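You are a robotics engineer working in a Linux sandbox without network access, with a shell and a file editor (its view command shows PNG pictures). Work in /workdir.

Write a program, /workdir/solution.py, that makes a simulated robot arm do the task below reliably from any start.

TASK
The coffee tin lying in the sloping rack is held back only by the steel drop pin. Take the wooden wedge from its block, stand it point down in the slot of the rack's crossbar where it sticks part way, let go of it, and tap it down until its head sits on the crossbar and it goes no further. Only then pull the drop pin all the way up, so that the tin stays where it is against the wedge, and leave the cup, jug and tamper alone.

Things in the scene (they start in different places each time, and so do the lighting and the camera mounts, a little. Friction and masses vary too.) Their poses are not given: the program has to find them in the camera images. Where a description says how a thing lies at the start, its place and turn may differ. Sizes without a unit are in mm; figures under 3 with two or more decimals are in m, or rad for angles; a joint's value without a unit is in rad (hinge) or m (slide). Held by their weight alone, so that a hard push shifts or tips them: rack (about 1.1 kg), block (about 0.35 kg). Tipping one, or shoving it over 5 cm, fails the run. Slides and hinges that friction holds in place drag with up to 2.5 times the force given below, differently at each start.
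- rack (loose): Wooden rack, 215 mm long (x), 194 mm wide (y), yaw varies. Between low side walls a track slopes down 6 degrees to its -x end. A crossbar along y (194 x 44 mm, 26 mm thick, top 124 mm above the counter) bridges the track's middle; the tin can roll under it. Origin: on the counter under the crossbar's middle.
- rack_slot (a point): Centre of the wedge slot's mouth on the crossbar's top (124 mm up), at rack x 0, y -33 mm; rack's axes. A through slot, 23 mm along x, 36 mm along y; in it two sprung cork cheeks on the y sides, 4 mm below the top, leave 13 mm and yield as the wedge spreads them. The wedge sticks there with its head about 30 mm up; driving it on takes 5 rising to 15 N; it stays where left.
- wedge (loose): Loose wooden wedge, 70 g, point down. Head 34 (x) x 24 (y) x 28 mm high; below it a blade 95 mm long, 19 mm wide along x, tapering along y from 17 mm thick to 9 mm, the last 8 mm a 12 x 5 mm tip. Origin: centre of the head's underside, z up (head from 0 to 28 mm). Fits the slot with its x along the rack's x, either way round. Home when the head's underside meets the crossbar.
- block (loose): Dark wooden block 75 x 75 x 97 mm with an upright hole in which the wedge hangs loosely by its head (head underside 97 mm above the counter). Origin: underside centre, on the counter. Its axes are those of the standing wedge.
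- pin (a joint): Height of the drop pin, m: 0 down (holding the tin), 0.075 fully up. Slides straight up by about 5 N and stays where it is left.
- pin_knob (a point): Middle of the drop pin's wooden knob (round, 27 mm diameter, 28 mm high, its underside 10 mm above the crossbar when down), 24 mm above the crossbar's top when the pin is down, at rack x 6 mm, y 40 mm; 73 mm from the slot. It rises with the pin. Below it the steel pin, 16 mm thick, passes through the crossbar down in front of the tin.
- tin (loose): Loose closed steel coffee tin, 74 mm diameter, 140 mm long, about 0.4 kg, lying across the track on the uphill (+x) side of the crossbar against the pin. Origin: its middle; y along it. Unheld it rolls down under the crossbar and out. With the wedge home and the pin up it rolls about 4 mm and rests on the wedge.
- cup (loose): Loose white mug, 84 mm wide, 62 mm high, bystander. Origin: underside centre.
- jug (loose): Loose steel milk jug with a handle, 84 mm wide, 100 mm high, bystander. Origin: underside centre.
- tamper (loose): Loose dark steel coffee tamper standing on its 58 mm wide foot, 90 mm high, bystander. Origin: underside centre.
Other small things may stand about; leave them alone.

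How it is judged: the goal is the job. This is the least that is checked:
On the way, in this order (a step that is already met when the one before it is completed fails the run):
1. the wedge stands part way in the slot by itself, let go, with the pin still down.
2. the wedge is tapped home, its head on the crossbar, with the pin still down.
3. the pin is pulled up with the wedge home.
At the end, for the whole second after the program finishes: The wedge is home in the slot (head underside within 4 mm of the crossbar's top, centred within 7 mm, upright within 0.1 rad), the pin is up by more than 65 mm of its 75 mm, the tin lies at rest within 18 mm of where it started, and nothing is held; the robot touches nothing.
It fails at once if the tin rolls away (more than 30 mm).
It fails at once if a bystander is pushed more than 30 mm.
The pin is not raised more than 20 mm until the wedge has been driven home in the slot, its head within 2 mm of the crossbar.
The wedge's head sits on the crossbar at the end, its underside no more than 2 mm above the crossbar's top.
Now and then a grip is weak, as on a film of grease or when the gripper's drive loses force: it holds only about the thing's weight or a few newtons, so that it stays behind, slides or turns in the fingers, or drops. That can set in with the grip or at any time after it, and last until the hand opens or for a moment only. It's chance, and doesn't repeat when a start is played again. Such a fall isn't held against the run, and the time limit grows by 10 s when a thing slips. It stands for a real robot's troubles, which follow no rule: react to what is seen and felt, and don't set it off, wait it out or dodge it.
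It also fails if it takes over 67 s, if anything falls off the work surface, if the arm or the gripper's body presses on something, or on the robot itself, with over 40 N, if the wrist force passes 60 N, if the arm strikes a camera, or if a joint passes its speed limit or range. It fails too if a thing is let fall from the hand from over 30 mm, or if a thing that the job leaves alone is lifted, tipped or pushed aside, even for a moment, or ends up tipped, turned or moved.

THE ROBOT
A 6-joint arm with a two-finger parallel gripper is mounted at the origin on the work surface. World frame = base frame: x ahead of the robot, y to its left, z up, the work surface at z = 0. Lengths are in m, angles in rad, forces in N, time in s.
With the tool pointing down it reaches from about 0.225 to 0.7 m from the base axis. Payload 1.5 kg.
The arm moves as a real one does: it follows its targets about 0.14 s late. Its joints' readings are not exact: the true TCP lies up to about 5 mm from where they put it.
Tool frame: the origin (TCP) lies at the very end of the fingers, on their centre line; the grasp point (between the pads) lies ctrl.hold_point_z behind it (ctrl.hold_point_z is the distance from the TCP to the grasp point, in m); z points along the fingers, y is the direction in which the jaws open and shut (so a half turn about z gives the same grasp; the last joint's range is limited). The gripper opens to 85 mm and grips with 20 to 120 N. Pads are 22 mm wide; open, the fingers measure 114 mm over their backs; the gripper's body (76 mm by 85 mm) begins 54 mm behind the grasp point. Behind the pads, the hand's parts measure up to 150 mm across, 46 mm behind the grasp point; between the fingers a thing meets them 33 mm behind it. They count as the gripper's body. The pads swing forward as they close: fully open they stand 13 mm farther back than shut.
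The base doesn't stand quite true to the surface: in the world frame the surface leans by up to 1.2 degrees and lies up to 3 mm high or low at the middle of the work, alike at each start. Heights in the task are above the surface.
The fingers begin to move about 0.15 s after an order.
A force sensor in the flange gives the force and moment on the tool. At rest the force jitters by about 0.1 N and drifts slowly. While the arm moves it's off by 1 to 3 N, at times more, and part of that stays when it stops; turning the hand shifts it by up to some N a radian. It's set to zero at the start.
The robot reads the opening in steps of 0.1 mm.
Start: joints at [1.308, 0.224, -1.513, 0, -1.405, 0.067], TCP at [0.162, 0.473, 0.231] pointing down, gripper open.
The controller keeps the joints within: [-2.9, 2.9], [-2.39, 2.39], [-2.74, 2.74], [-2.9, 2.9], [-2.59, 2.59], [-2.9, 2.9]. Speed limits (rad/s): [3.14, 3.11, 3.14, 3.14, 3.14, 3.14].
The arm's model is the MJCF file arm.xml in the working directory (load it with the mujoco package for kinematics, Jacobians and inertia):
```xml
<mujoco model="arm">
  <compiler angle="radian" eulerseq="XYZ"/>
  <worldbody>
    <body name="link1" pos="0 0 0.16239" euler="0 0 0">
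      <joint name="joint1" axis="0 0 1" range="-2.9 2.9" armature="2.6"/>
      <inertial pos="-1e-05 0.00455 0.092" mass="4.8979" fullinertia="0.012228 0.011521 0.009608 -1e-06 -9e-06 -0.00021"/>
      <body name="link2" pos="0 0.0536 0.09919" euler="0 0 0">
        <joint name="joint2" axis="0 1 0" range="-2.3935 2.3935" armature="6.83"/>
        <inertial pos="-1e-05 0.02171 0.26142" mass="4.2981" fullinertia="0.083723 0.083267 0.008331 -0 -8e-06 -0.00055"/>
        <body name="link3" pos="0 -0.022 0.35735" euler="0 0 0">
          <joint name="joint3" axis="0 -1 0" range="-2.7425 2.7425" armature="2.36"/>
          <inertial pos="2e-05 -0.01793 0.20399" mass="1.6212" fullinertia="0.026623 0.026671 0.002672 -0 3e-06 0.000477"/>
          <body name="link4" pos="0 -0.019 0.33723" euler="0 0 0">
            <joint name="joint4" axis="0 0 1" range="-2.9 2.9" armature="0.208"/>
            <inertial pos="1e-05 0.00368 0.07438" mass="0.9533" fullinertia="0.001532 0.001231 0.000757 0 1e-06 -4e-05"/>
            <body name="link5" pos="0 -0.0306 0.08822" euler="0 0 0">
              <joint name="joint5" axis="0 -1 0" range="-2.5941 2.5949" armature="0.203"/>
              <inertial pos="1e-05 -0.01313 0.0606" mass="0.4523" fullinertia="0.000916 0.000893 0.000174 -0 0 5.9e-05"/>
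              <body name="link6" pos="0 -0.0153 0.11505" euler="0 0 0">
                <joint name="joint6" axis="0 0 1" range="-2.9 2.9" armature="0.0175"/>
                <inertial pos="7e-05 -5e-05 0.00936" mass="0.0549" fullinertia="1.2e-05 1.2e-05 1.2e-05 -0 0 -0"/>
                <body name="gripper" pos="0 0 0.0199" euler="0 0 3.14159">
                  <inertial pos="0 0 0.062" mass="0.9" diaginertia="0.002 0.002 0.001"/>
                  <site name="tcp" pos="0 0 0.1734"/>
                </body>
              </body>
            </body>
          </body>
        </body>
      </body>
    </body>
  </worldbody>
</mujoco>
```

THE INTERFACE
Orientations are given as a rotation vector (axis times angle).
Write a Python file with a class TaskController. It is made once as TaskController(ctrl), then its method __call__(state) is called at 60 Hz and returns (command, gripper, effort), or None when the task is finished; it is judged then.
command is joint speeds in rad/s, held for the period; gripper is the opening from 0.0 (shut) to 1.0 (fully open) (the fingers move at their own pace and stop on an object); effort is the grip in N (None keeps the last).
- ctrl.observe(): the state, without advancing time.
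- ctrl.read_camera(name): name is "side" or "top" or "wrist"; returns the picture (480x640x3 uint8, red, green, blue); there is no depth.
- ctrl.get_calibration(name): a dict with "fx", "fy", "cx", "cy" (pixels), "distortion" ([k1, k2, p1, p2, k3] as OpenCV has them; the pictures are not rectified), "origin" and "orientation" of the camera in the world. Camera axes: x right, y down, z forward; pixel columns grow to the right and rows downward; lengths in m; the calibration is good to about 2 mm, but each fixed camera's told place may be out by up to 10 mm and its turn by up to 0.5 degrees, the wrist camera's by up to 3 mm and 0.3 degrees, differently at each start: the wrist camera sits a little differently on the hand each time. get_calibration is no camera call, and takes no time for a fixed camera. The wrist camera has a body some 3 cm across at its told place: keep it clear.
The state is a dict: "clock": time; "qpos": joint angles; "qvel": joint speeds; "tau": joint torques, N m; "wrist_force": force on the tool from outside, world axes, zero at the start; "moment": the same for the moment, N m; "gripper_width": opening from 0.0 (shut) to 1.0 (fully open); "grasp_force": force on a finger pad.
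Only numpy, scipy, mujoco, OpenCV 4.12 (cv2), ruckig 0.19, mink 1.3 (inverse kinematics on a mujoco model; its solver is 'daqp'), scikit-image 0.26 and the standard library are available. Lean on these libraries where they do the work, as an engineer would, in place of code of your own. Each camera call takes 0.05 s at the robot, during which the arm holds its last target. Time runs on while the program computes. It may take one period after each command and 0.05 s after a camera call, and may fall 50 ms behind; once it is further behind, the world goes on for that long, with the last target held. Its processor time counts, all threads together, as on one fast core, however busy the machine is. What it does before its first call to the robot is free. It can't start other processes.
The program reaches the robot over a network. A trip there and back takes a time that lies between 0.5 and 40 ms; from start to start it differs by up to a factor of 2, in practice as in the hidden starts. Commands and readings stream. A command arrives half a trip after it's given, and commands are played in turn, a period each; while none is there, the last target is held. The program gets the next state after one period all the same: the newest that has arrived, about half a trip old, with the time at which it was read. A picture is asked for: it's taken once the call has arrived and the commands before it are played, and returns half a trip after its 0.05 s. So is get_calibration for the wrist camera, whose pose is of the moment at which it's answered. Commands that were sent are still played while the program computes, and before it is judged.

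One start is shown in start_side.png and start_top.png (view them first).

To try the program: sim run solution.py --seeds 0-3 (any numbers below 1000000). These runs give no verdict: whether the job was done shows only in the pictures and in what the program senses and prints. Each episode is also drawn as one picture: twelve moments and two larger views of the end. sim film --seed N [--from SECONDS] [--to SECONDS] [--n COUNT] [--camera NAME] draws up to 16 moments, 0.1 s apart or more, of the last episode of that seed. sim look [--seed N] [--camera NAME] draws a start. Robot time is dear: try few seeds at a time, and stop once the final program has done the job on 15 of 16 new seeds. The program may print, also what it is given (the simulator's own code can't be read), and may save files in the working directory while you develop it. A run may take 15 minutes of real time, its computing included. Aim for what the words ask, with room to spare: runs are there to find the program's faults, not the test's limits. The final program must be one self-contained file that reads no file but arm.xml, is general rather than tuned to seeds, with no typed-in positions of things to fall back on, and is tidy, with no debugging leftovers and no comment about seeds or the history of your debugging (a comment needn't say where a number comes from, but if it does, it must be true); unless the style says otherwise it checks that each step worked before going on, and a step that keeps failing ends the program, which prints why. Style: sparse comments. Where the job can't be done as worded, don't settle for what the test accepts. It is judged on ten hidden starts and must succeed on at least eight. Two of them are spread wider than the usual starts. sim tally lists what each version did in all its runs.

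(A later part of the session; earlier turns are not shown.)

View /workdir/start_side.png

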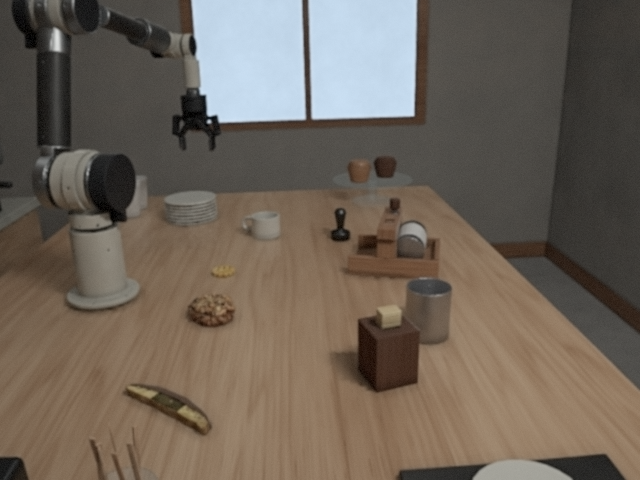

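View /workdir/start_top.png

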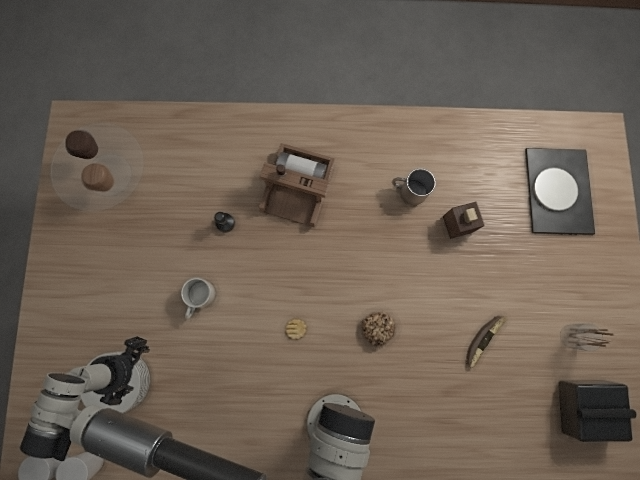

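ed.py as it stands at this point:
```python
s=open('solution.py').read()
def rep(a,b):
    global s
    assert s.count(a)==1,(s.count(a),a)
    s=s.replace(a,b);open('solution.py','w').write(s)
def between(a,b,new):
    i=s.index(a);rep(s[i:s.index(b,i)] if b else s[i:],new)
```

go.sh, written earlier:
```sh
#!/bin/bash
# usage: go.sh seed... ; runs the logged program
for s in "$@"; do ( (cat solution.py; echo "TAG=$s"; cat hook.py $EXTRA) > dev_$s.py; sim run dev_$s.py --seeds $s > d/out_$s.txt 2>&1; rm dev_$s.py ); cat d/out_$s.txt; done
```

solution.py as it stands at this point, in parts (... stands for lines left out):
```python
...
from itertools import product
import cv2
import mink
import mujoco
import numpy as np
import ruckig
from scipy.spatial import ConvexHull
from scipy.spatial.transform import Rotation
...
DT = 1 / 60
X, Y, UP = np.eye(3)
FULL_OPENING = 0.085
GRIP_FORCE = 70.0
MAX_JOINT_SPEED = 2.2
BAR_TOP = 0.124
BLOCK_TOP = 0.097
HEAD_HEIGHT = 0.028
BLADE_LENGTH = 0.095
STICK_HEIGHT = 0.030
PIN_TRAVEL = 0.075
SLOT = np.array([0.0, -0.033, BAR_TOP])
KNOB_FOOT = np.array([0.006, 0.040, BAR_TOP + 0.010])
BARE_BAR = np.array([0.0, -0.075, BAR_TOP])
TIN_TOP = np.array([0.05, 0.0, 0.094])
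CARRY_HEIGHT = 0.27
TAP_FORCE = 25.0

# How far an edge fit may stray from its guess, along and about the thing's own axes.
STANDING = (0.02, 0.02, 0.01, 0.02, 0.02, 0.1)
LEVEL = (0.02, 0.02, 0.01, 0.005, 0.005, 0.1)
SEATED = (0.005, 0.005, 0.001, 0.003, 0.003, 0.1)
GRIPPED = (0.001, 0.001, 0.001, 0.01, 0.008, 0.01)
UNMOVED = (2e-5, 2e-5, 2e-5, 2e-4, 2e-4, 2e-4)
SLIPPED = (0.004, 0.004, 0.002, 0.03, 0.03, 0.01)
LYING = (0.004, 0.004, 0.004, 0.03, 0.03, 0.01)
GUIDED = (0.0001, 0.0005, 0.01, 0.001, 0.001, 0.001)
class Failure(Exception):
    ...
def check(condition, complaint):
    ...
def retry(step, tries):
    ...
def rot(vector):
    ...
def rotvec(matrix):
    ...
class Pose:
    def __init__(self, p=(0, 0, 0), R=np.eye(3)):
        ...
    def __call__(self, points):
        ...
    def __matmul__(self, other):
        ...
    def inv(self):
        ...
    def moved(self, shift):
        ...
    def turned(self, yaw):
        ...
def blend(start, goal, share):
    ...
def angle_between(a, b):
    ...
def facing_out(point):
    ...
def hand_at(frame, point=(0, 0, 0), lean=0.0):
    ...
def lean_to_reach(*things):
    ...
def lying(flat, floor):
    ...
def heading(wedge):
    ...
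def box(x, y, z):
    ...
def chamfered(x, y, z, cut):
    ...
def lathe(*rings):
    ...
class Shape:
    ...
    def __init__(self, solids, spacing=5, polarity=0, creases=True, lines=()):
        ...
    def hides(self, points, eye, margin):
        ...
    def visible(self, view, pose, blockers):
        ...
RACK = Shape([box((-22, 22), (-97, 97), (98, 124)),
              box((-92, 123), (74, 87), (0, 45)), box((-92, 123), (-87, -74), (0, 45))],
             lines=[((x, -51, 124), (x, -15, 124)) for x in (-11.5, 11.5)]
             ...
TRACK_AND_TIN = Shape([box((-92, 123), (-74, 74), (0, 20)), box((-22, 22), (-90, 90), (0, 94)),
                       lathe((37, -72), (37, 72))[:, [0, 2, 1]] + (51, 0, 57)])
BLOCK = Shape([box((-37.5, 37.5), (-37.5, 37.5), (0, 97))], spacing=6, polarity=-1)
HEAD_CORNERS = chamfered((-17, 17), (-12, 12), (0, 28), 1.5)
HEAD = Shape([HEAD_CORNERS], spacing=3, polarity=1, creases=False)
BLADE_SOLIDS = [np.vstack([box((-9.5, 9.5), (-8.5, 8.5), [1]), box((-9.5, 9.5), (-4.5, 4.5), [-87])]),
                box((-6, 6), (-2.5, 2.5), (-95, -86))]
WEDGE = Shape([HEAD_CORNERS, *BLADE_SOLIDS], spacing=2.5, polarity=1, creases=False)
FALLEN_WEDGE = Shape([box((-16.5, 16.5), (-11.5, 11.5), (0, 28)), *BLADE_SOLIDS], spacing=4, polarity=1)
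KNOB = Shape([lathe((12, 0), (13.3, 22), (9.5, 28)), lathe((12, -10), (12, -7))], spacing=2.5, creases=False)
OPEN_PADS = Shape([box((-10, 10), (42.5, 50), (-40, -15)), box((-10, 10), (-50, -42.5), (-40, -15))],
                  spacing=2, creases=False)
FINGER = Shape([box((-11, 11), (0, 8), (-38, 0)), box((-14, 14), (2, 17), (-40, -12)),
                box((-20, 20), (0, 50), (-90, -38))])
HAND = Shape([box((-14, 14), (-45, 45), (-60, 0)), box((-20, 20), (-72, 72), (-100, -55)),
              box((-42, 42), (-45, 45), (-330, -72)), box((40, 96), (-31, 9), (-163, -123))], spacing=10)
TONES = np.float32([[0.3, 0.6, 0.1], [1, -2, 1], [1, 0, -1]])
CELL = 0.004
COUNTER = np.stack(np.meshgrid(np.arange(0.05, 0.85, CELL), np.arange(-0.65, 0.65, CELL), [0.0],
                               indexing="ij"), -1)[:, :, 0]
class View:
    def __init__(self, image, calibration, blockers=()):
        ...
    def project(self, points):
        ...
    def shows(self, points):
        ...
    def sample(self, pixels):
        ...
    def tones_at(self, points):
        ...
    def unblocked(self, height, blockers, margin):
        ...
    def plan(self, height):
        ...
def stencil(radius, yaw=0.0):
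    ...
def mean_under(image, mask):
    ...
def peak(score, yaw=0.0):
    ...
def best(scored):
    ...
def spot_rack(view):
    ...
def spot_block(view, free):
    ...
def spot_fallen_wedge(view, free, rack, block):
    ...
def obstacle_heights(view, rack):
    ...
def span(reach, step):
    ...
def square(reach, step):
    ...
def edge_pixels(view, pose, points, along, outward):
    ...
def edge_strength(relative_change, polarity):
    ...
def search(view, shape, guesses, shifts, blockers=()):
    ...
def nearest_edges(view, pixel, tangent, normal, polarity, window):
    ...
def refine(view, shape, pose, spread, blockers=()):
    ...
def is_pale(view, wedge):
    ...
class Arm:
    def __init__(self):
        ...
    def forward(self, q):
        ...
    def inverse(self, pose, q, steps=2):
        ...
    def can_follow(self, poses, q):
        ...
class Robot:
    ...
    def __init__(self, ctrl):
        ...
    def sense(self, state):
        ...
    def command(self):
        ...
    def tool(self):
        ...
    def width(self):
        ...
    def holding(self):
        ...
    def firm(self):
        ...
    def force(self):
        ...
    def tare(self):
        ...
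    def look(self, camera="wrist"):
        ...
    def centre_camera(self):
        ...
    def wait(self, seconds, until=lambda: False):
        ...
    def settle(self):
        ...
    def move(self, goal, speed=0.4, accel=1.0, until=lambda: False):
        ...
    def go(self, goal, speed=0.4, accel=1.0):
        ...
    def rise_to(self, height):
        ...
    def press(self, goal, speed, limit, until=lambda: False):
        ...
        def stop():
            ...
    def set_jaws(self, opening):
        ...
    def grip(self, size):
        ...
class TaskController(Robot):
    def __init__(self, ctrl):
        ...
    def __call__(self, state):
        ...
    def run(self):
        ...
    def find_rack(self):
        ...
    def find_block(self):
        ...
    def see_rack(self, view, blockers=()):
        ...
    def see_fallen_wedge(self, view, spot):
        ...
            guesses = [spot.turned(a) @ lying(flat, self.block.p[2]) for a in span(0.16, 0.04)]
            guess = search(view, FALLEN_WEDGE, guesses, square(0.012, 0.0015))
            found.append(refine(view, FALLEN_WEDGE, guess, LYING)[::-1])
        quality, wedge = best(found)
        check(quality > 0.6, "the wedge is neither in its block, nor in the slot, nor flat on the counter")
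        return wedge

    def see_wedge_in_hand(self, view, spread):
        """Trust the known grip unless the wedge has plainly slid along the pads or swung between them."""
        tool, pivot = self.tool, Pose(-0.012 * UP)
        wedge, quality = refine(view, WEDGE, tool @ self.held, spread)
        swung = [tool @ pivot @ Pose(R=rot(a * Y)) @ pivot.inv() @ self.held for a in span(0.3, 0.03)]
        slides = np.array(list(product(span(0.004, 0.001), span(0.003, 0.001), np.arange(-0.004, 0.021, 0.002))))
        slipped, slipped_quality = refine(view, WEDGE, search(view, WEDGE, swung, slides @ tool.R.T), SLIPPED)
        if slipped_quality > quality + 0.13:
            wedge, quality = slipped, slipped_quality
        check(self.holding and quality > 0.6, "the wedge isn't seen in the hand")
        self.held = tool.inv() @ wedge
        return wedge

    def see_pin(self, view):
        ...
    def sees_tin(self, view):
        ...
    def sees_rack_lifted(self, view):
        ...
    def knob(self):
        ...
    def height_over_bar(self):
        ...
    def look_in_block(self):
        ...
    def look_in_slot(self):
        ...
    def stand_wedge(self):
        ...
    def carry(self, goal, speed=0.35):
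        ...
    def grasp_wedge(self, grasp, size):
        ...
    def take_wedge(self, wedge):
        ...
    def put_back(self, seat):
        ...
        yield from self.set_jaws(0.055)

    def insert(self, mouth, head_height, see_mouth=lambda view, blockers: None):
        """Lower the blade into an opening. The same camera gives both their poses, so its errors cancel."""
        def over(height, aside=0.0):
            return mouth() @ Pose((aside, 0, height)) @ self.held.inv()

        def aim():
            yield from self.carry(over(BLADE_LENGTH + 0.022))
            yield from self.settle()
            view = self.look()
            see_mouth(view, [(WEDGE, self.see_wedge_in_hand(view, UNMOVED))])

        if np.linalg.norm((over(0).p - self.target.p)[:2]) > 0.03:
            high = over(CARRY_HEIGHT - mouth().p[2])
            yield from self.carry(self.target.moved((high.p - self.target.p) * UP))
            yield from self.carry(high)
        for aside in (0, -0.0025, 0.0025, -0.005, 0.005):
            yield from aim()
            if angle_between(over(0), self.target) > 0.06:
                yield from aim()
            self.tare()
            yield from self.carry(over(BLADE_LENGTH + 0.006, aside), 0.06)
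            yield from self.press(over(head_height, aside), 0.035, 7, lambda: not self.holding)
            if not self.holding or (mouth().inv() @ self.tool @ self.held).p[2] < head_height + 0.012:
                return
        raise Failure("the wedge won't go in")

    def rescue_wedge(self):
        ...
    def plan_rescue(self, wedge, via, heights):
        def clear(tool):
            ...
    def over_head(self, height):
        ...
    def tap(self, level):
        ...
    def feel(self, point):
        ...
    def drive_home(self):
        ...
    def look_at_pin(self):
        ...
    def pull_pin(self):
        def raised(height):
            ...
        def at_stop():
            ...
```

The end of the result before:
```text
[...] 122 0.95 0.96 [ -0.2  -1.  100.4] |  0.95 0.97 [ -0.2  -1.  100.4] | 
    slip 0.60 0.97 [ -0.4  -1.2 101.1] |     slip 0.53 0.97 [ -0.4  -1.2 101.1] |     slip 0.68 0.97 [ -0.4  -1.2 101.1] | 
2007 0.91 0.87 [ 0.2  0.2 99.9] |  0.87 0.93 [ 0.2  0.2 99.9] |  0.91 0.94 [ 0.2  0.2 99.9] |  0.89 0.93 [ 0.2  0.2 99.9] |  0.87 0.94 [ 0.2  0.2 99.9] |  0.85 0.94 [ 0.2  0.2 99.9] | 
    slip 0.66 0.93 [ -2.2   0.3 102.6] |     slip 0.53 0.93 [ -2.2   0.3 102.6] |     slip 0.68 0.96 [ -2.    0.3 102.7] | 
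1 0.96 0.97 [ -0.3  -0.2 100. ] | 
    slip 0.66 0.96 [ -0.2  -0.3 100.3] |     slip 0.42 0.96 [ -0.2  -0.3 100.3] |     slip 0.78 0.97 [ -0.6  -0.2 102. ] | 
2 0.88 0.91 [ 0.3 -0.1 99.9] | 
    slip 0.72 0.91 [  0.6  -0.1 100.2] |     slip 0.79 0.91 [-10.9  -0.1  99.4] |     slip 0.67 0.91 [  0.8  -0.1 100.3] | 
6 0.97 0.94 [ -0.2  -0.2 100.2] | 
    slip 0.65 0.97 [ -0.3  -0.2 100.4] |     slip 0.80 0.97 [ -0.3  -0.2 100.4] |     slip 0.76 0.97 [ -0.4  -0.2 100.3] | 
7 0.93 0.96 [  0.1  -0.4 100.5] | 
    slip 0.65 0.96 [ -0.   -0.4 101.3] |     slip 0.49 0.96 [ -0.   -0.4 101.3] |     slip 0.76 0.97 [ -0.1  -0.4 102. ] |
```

```bash
cd /workdir; python - <<'E'
from ed import rep,between
rep("(self, view, spread):\n        \"\"\"Trust","(self, view, spread, trust=GRIP_TRUST):\n        \"\"\"Trust")
rep("quality + 0.13","quality + trust")
rep("TAP_FORCE = 25.0\n","TAP_FORCE = 25.0\nGRIP_TRUST = 0.11  # How much better another pose must fit before the wedge counts as slipped.\n")
rep("def aim():","def aim(trust):")
rep("(view, UNMOVED))","(view, UNMOVED, trust))")
rep('''        for aside in (0, -0.0025, 0.0025, -0.005, 0.005):
            yield from aim()
''','''        for aside, trust in ((0, GRIP_TRUST), (-0.0025, GRIP_TRUST), (0.0025, GRIP_TRUST), (0, 0)):
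            yield from aim(trust)
''')
rep("yield from aim()","yield from aim(trust)")
E
python -c "import solution" && sim run solution.py --seeds 2007 && sim run solution.py --seeds 3000-3003
```

```text
seed 2007: ran (37.67 s, 1.55 s of it while the program computed)
  peaks (forces smoothed over 0.04 s; joint_speed as a share of its limit): {'wrist_N': 33.01, 'joint_speed': 0.35}
  printed:
    Done: the wedge is home, the pin is up and the tin is in place.
seed 2007 drawn, picture: /workdir/pics/film_37_2007.png
1 run
seed 3000: ran (37.48 s, 1.56 s of it while the program computed)
  peaks (forces smoothed over 0.04 s; joint_speed as a share of its limit): {'wrist_N': 34.4, 'joint_speed': 0.34}
  printed:
    Done: the wedge is home, the pin is up and the tin is in place.
seed 3001: ran (38.07 s, 1.56 s of it while the program computed)
  peaks (forces smoothed over 0.04 s; joint_speed as a share of its limit): {'wrist_N': 33.84, 'joint_speed': 0.39}
  printed:
    Done: the wedge is home, the pin is up and the tin is in place.
seed 3002: ran (38.21 s, 1.56 s of it while the program computed)
  peaks (forces smoothed over 0.04 s; joint_speed as a share of its limit): {'wrist_N': 32.4, 'joint_speed': 0.41}
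  printed:
    Done: the wedge is home, the pin is up and the tin is in place.
seed 3003: ran (38.03 s, 1.61 s of it while the program computed)
  peaks (forces smoothed over 0.04 s; joint_speed as a share of its limit): {'wrist_N': 36.58, 'joint_speed': 0.34}
  printed:
    Done: the wedge is home, the pin is up and the tin is in place.
seed 3000 drawn, picture: /workdir/pics/film_41_3000.png
seed 3001 drawn, picture: /workdir/pics/film_41_3001.png
seed 3002 drawn, picture: /workdir/pics/film_41_3002.png
seed 3003 drawn, picture: /workdir/pics/film_41_3003.png
4 run
```

```bash
cd /workdir; for r in 3004-3007 3008-3011 3012-3015; do sim run solution.py --seeds $r | tee d/final_$r.txt | grep -v drawn; [ $(grep -c Done: d/final_$r.txt) = 4 ] || break; done
```

```text
seed 3004: ran (37.42 s, 1.62 s of it while the program computed)
  peaks (forces smoothed over 0.04 s; joint_speed as a share of its limit): {'wrist_N': 33.21, 'joint_speed': 0.39}
  printed:
    Done: the wedge is home, the pin is up and the tin is in place.
seed 3005: ran (38.26 s, 1.62 s of it while the program computed)
  peaks (forces smoothed over 0.04 s; joint_speed as a share of its limit): {'wrist_N': 32.76, 'joint_speed': 0.36}
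  printed:
    Done: the wedge is home, the pin is up and the tin is in place.
seed 3006: ran (39.35 s, 1.64 s of it while the program computed)
  peaks (forces smoothed over 0.04 s; joint_speed as a share of its limit): {'wrist_N': 34.07, 'joint_speed': 0.37}
  printed:
    Done: the wedge is home, the pin is up and the tin is in place.
seed 3007: ran (38.9 s, 1.59 s of it while the program computed)
  peaks (forces smoothed over 0.04 s; joint_speed as a share of its limit): {'wrist_N': 32.78, 'joint_speed': 0.36}
  printed:
    Done: the wedge is home, the pin is up and the tin is in place.
4 run
seed 3008: ran (38.27 s, 1.57 s of it while the program computed)
  peaks (forces smoothed over 0.04 s; joint_speed as a share of its limit): {'wrist_N': 32.24, 'joint_speed': 0.4}
  printed:
    Done: the wedge is home, the pin is up and the tin is in place.
seed 3009: ran (38.46 s, 1.59 s of it while the program computed)
  peaks (forces smoothed over 0.04 s; joint_speed as a share of its limit): {'wrist_N': 31.3, 'joint_speed': 0.39}
  printed:
    Done: the wedge is home, the pin is up and the tin is in place.
seed 3010: ran (37.05 s, 1.61 s of it while the program computed)
  peaks (forces smoothed over 0.04 s; joint_speed as a share of its limit): {'wrist_N': 34.76, 'joint_speed': 0.37}
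  printed:
    Done: the wedge is home, the pin is up and the tin is in place.
seed 3011: ran (37.99 s, 1.7 s of it while the program computed)
  peaks (forces smoothed over 0.04 s; joint_speed as a share of its limit): {'wrist_N': 34.43, 'joint_speed': 0.47}
  printed:
    Done: the wedge is home, the pin is up and the tin is in place.
4 run
seed 3012: ran (37.55 s, 1.68 s of it while the program computed)
  peaks (forces smoothed over 0.04 s; joint_speed as a share of its limit): {'wrist_N': 34.49, 'joint_speed': 0.35}
  printed:
    Done: the wedge is home, the pin is up and the tin is in place.
seed 3013: ran (38.13 s, 1.63 s of it while the program computed)
  peaks (forces smoothed over 0.04 s; joint_speed as a share of its limit): {'wrist_N': 34.79, 'joint_speed': 0.45}
  printed:
    Done: the wedge is home, the pin is up and the tin is in place.
seed 3014: ran (37.4 s, 1.57 s of it while the program computed)
  peaks (forces smoothed over 0.04 s; joint_speed as a share of its limit): {'wrist_N': 34.01, 'joint_speed': 0.4}
  printed:
    Done: the wedge is home, the pin is up and the tin is in place.
seed 3015: ran (37.81 s, 1.6 s of it while the program computed)
  peaks (forces smoothed over 0.04 s; joint_speed as a share of its limit): {'wrist_N': 36.87, 'joint_speed': 0.38}
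  printed:
    Done: the wedge is home, the pin is up and the tin is in place.
4 run
```

```bash
cd /workdir; python - <<'E'
import cv2,glob,numpy as np
T=[cv2.imread(glob.glob(f'pics/film_*_{s}.png')[0])[675:1005,130:570] for s in range(3000,3016)]
cv2.imwrite('m.png',np.vstack([np.hstack(T[i:i+4]) for i in range(0,16,4)]))
E
sim tally; grep -n '#\|print\|open(' solution.py; wc -l solution.py; mkdir -p dev; mv t[0-9]*.py base.py fit.py probe.py hook.py inj_*.py ed.py show.py plot.py zoom.py go.sh v_simple.py p.png f.png d dev/; ls
```

View /workdir/m.png

```text
versions 1-12: 14 runs
version 13, dev_8.py: 1 runs, on seeds 8; peak wrist force 33 N, highest fall 34 mm, largest shift of a thing to be left alone 8 mm
version 14, dev_5.py: 1 runs, on seeds 5; peak wrist force 9 N, highest fall 131 mm, largest shift of a thing to be left alone 0 mm
version 15, dev_9.py: 1 runs, on seeds 9; peak wrist force 33 N, highest fall 143 mm, largest shift of a thing to be left alone 7 mm
version 16, dev_5.py: 1 runs, on seeds 5; peak wrist force 12 N, highest fall 130 mm, largest shift of a thing to be left alone 3 mm
version 17, dev_116.py: 1 runs, on seeds 116; peak wrist force 32 N, highest fall 0 mm, largest shift of a thing to be left alone 5 mm
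version 18, dev_110.py: 1 runs, on seeds 110; peak wrist force 35 N, highest fall 0 mm, largest shift of a thing to be left alone 7 mm
version 19, dev_122.py: 1 runs, on seeds 122; peak wrist force 36 N, highest fall 0 mm, largest shift of a thing to be left alone 9 mm
version 20, dev_137.py: 1 runs, on seeds 137; peak wrist force 32 N, highest fall 0 mm, largest shift of a thing to be left alone 5 mm
version 21, dev_137.py: 1 runs, on seeds 137; peak wrist force 33 N, highest fall 1 mm, largest shift of a thing to be left alone 6 mm
version 22, solution.py: 12 runs, on seeds 2000-2011; peak wrist force 35 N, highest fall 1 mm, largest shift of a thing to be left alone 8 mm
version 23, dev_2007.py: 1 runs, on seeds 2007; peak wrist force 32 N, highest fall 1 mm, largest shift of a thing to be left alone 6 mm
version 24, solution.py as it stands: 17 runs, on seeds 2007,3000-3015; peak wrist force 37 N, highest fall 0 mm, largest shift of a thing to be left alone 12 mm
32:GRIP_TRUST = 0.11  # How much better another pose must fit before the wedge counts as slipped.
34:# How far an edge fit may stray from its guess, along and about the thing's own axes.
61:            print(f"Trying again: {failure}")
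64:# Geometry
206:# Vision
208:# Brightness, redness and warmth from log RGB; shadows hardly change the last two.
410:# Robot
415:        self.model.jnt_range[2, 1] = -0.1  # Keeps the elbow from straightening.
549:            # The target runs ahead of the compliant arm: take it back.
575:# The job
591:            print(f"Stopped: {failure}")
606:        print("Done: the wedge is home, the pin is up and the tin is in place.")
621:        # Line the top view up with the wrist camera's more exact finding.
891:        # Creep the last bit: pulling on against the pin's stop would lift the rack.
895 solution.py
arm.xml
dev
m.png
pics
solution.py
start_side.png
start_top.png
```

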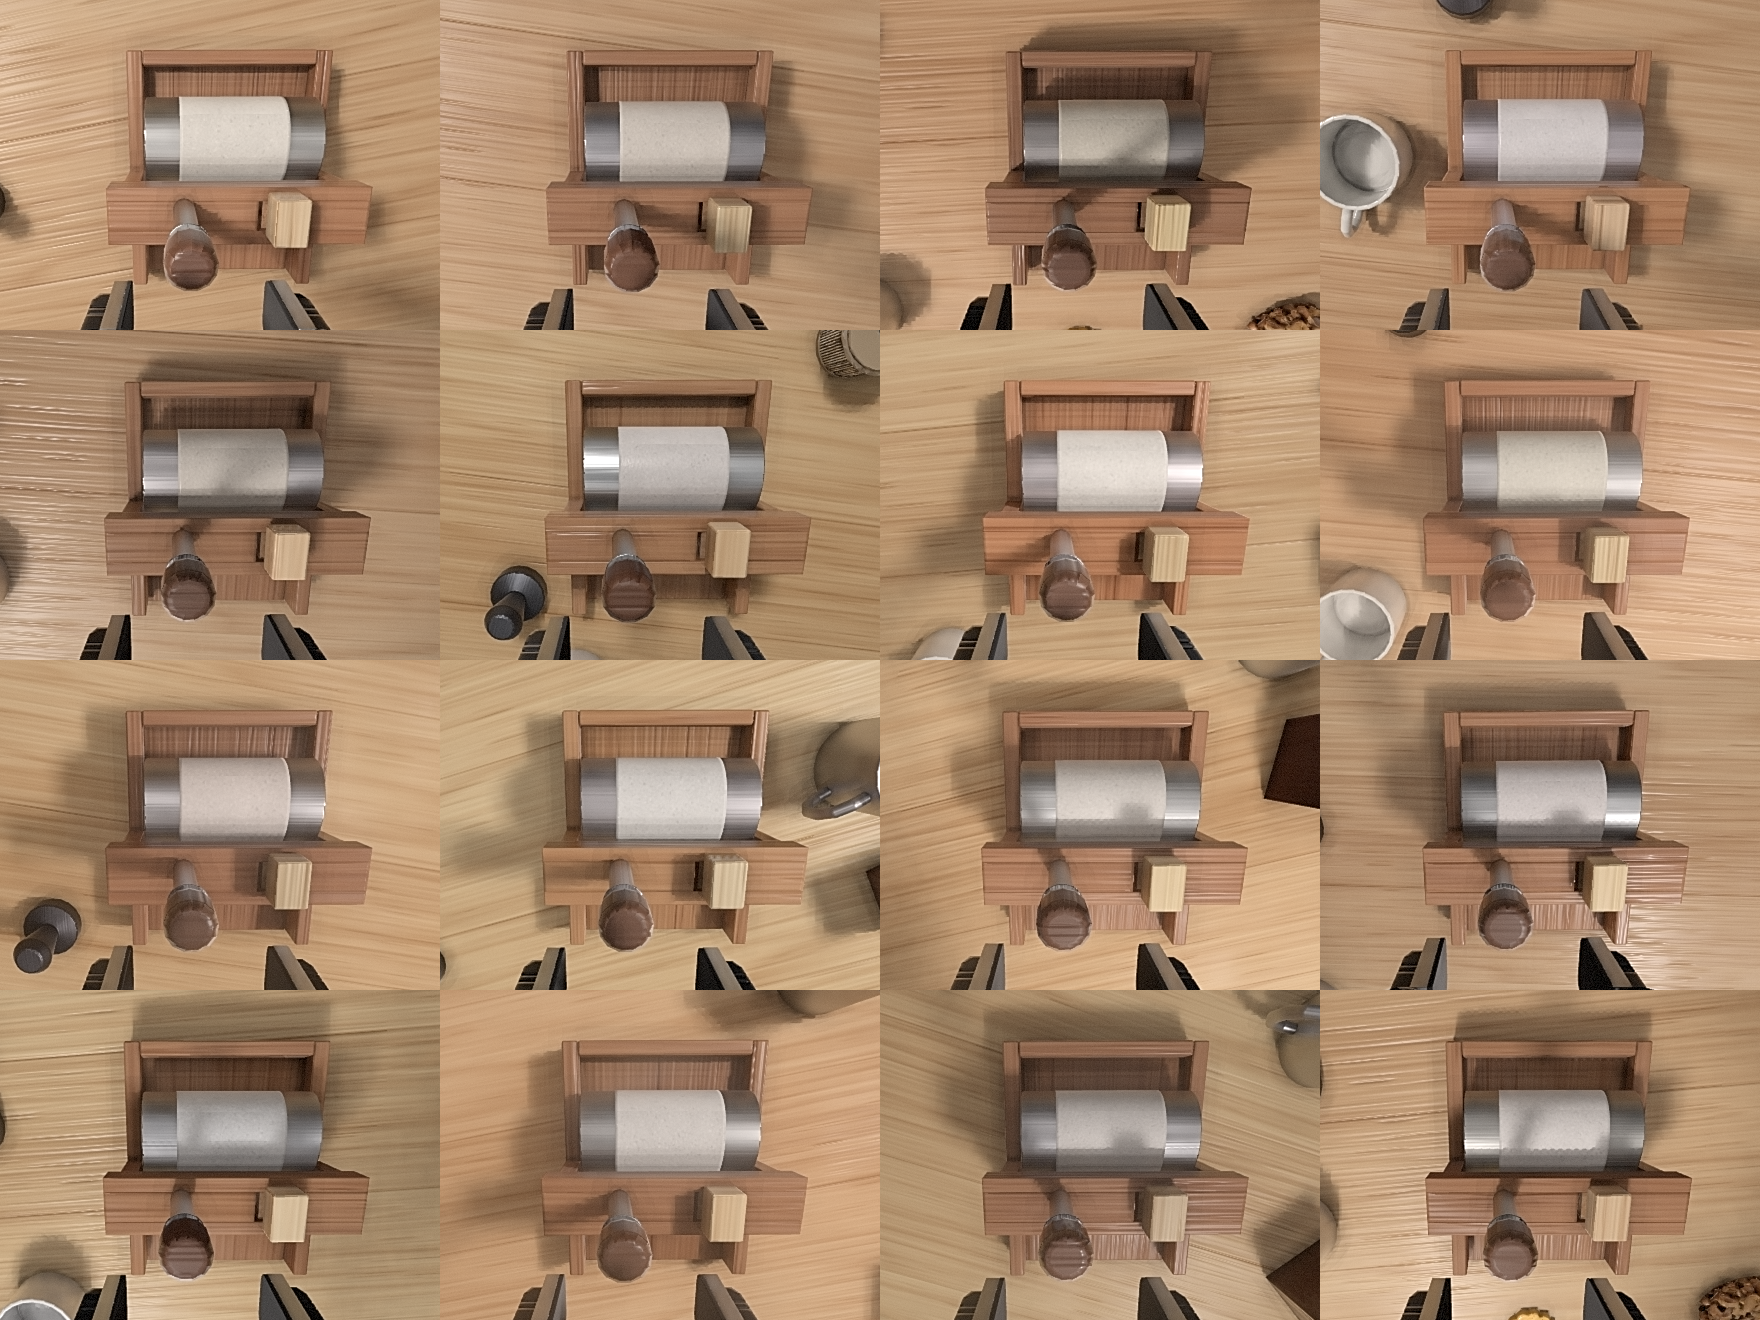

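```bash
cd /workdir; for s in 2007 $(seq 3000 3015); do sim film --seed $s --n 2 --camera top; done > dev/ff.txt; python - <<'E'
import cv2,numpy as np
T=[]
for s,l in zip([2007,*range(3000,3016)],open('dev/ff.txt')):
    im=cv2.imread(l.split()[1]);h,w=im.shape[:2];W=h*4//3;a,b=im[:,:W],im[:,W:2*W]
    c=lambda x:cv2.resize(x[int(.22*h):int(.72*h),int(.25*W):int(.8*W)],(470,320),interpolation=cv2.INTER_CUBIC)
    ga,gb=(c(cv2.cvtColor(x,cv2.COLOR_BGR2GRAY)) for x in (a,b));o=cv2.merge([gb,gb,ga]);cv2.putText(o,str(s),(5,20),0,.7,(0,255,255),2);T.append(o)
print(im.shape)
T+=[T[0]*0]*3
cv2.imwrite('m.png',np.vstack([np.hstack(T[i:i+4]) for i in range(0,20,4)]))
E
```

View /workdir/m.png

```text
(450, 1200, 3)
```

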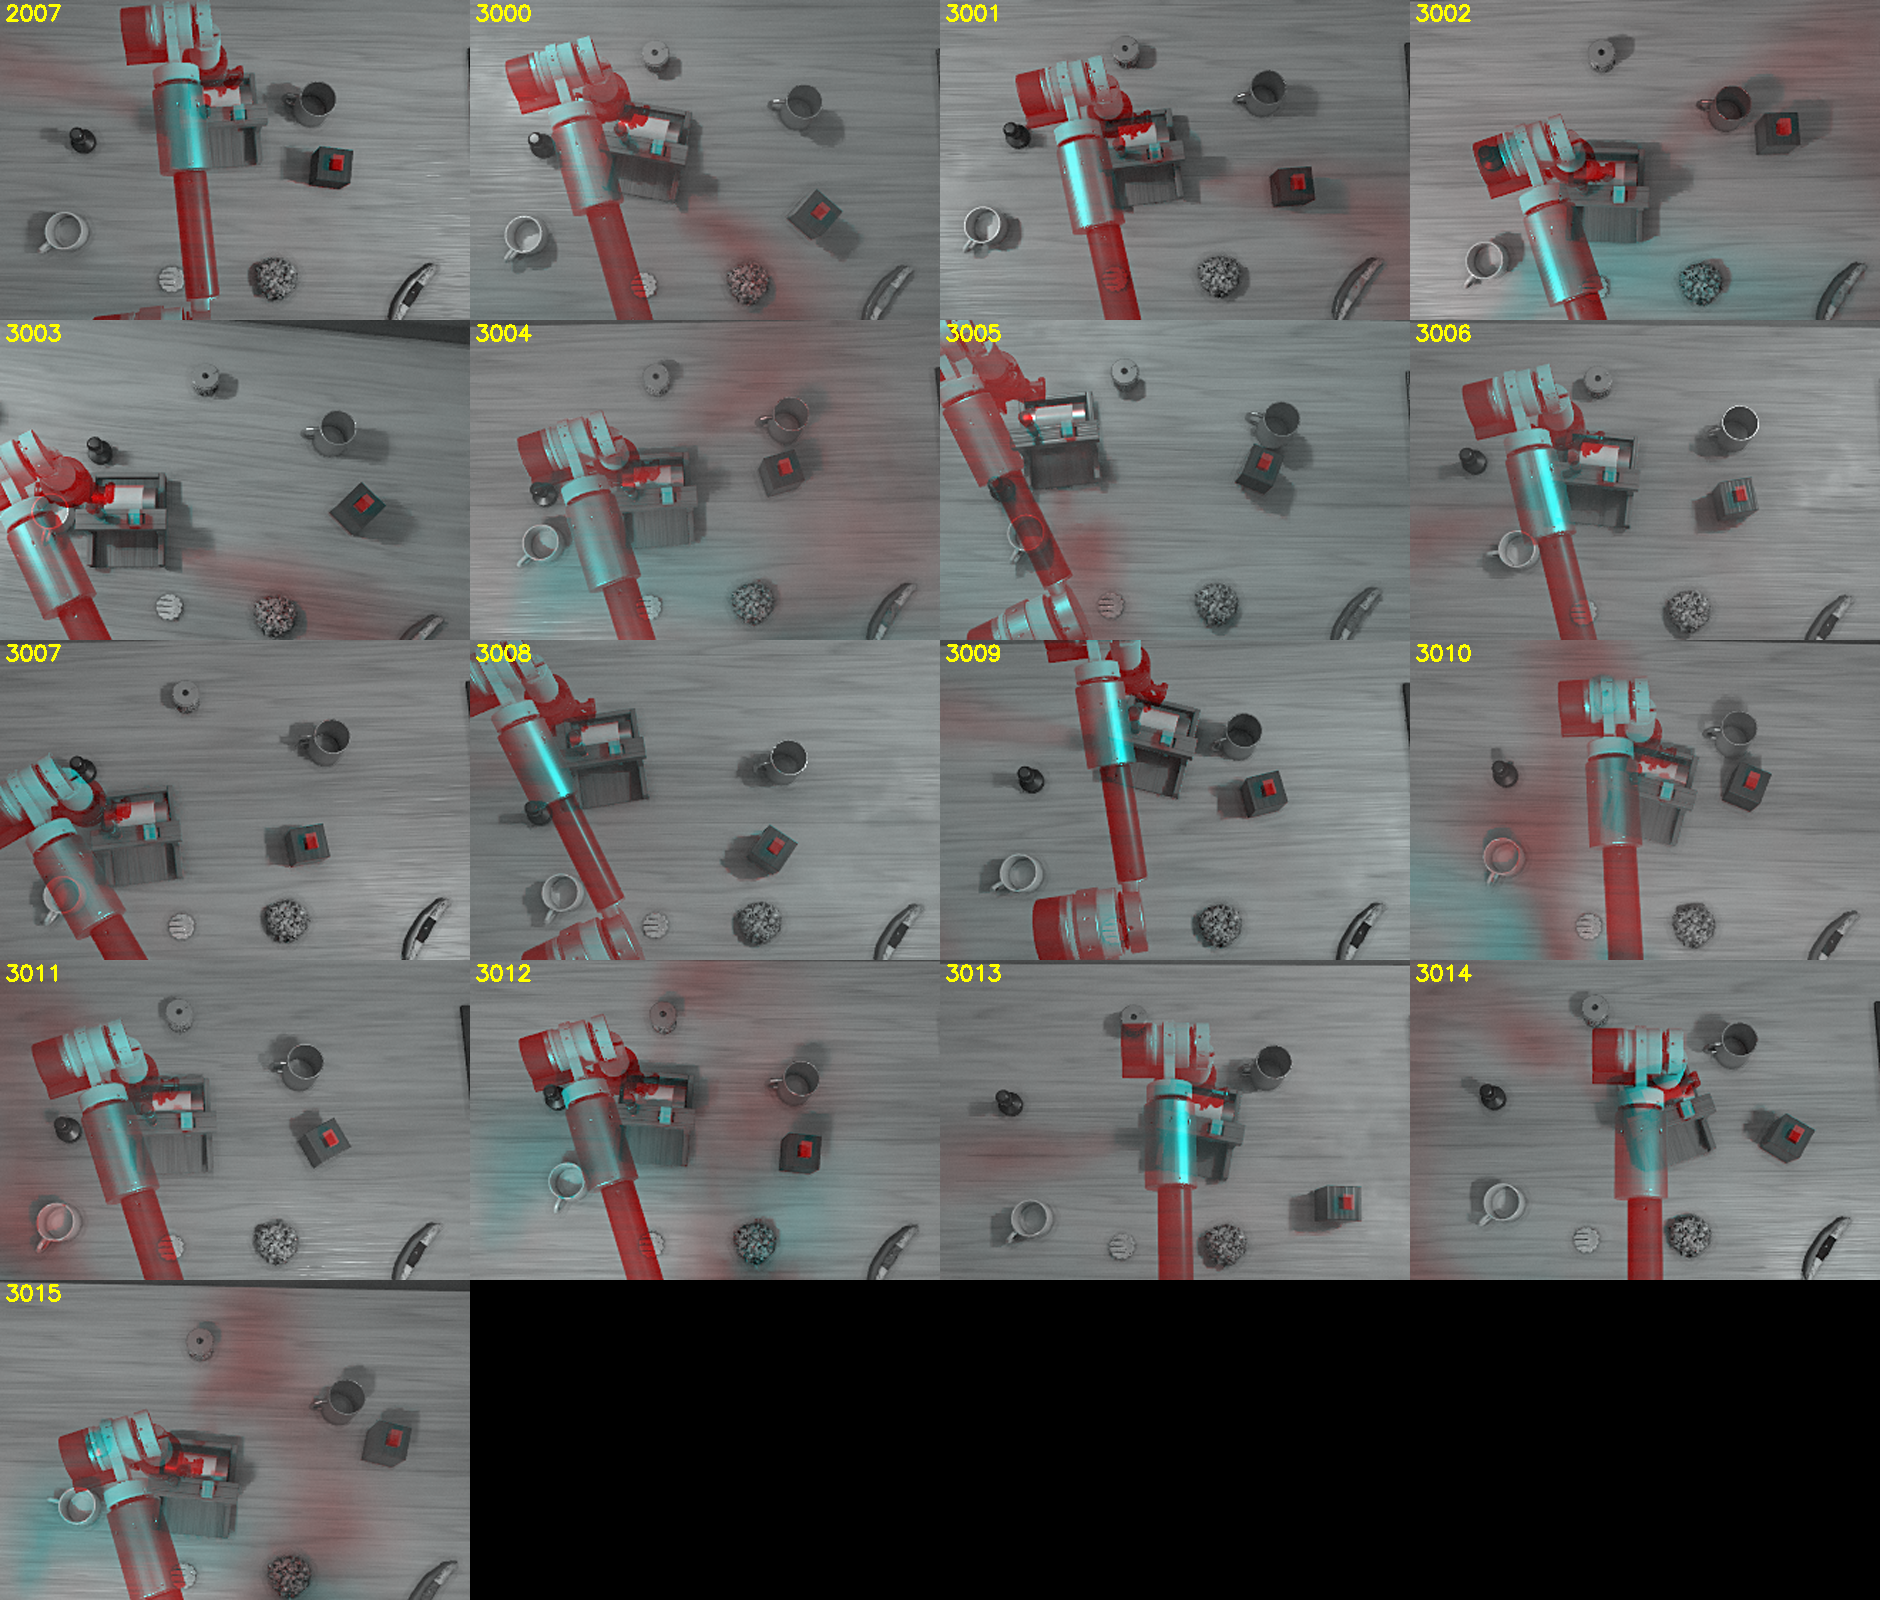

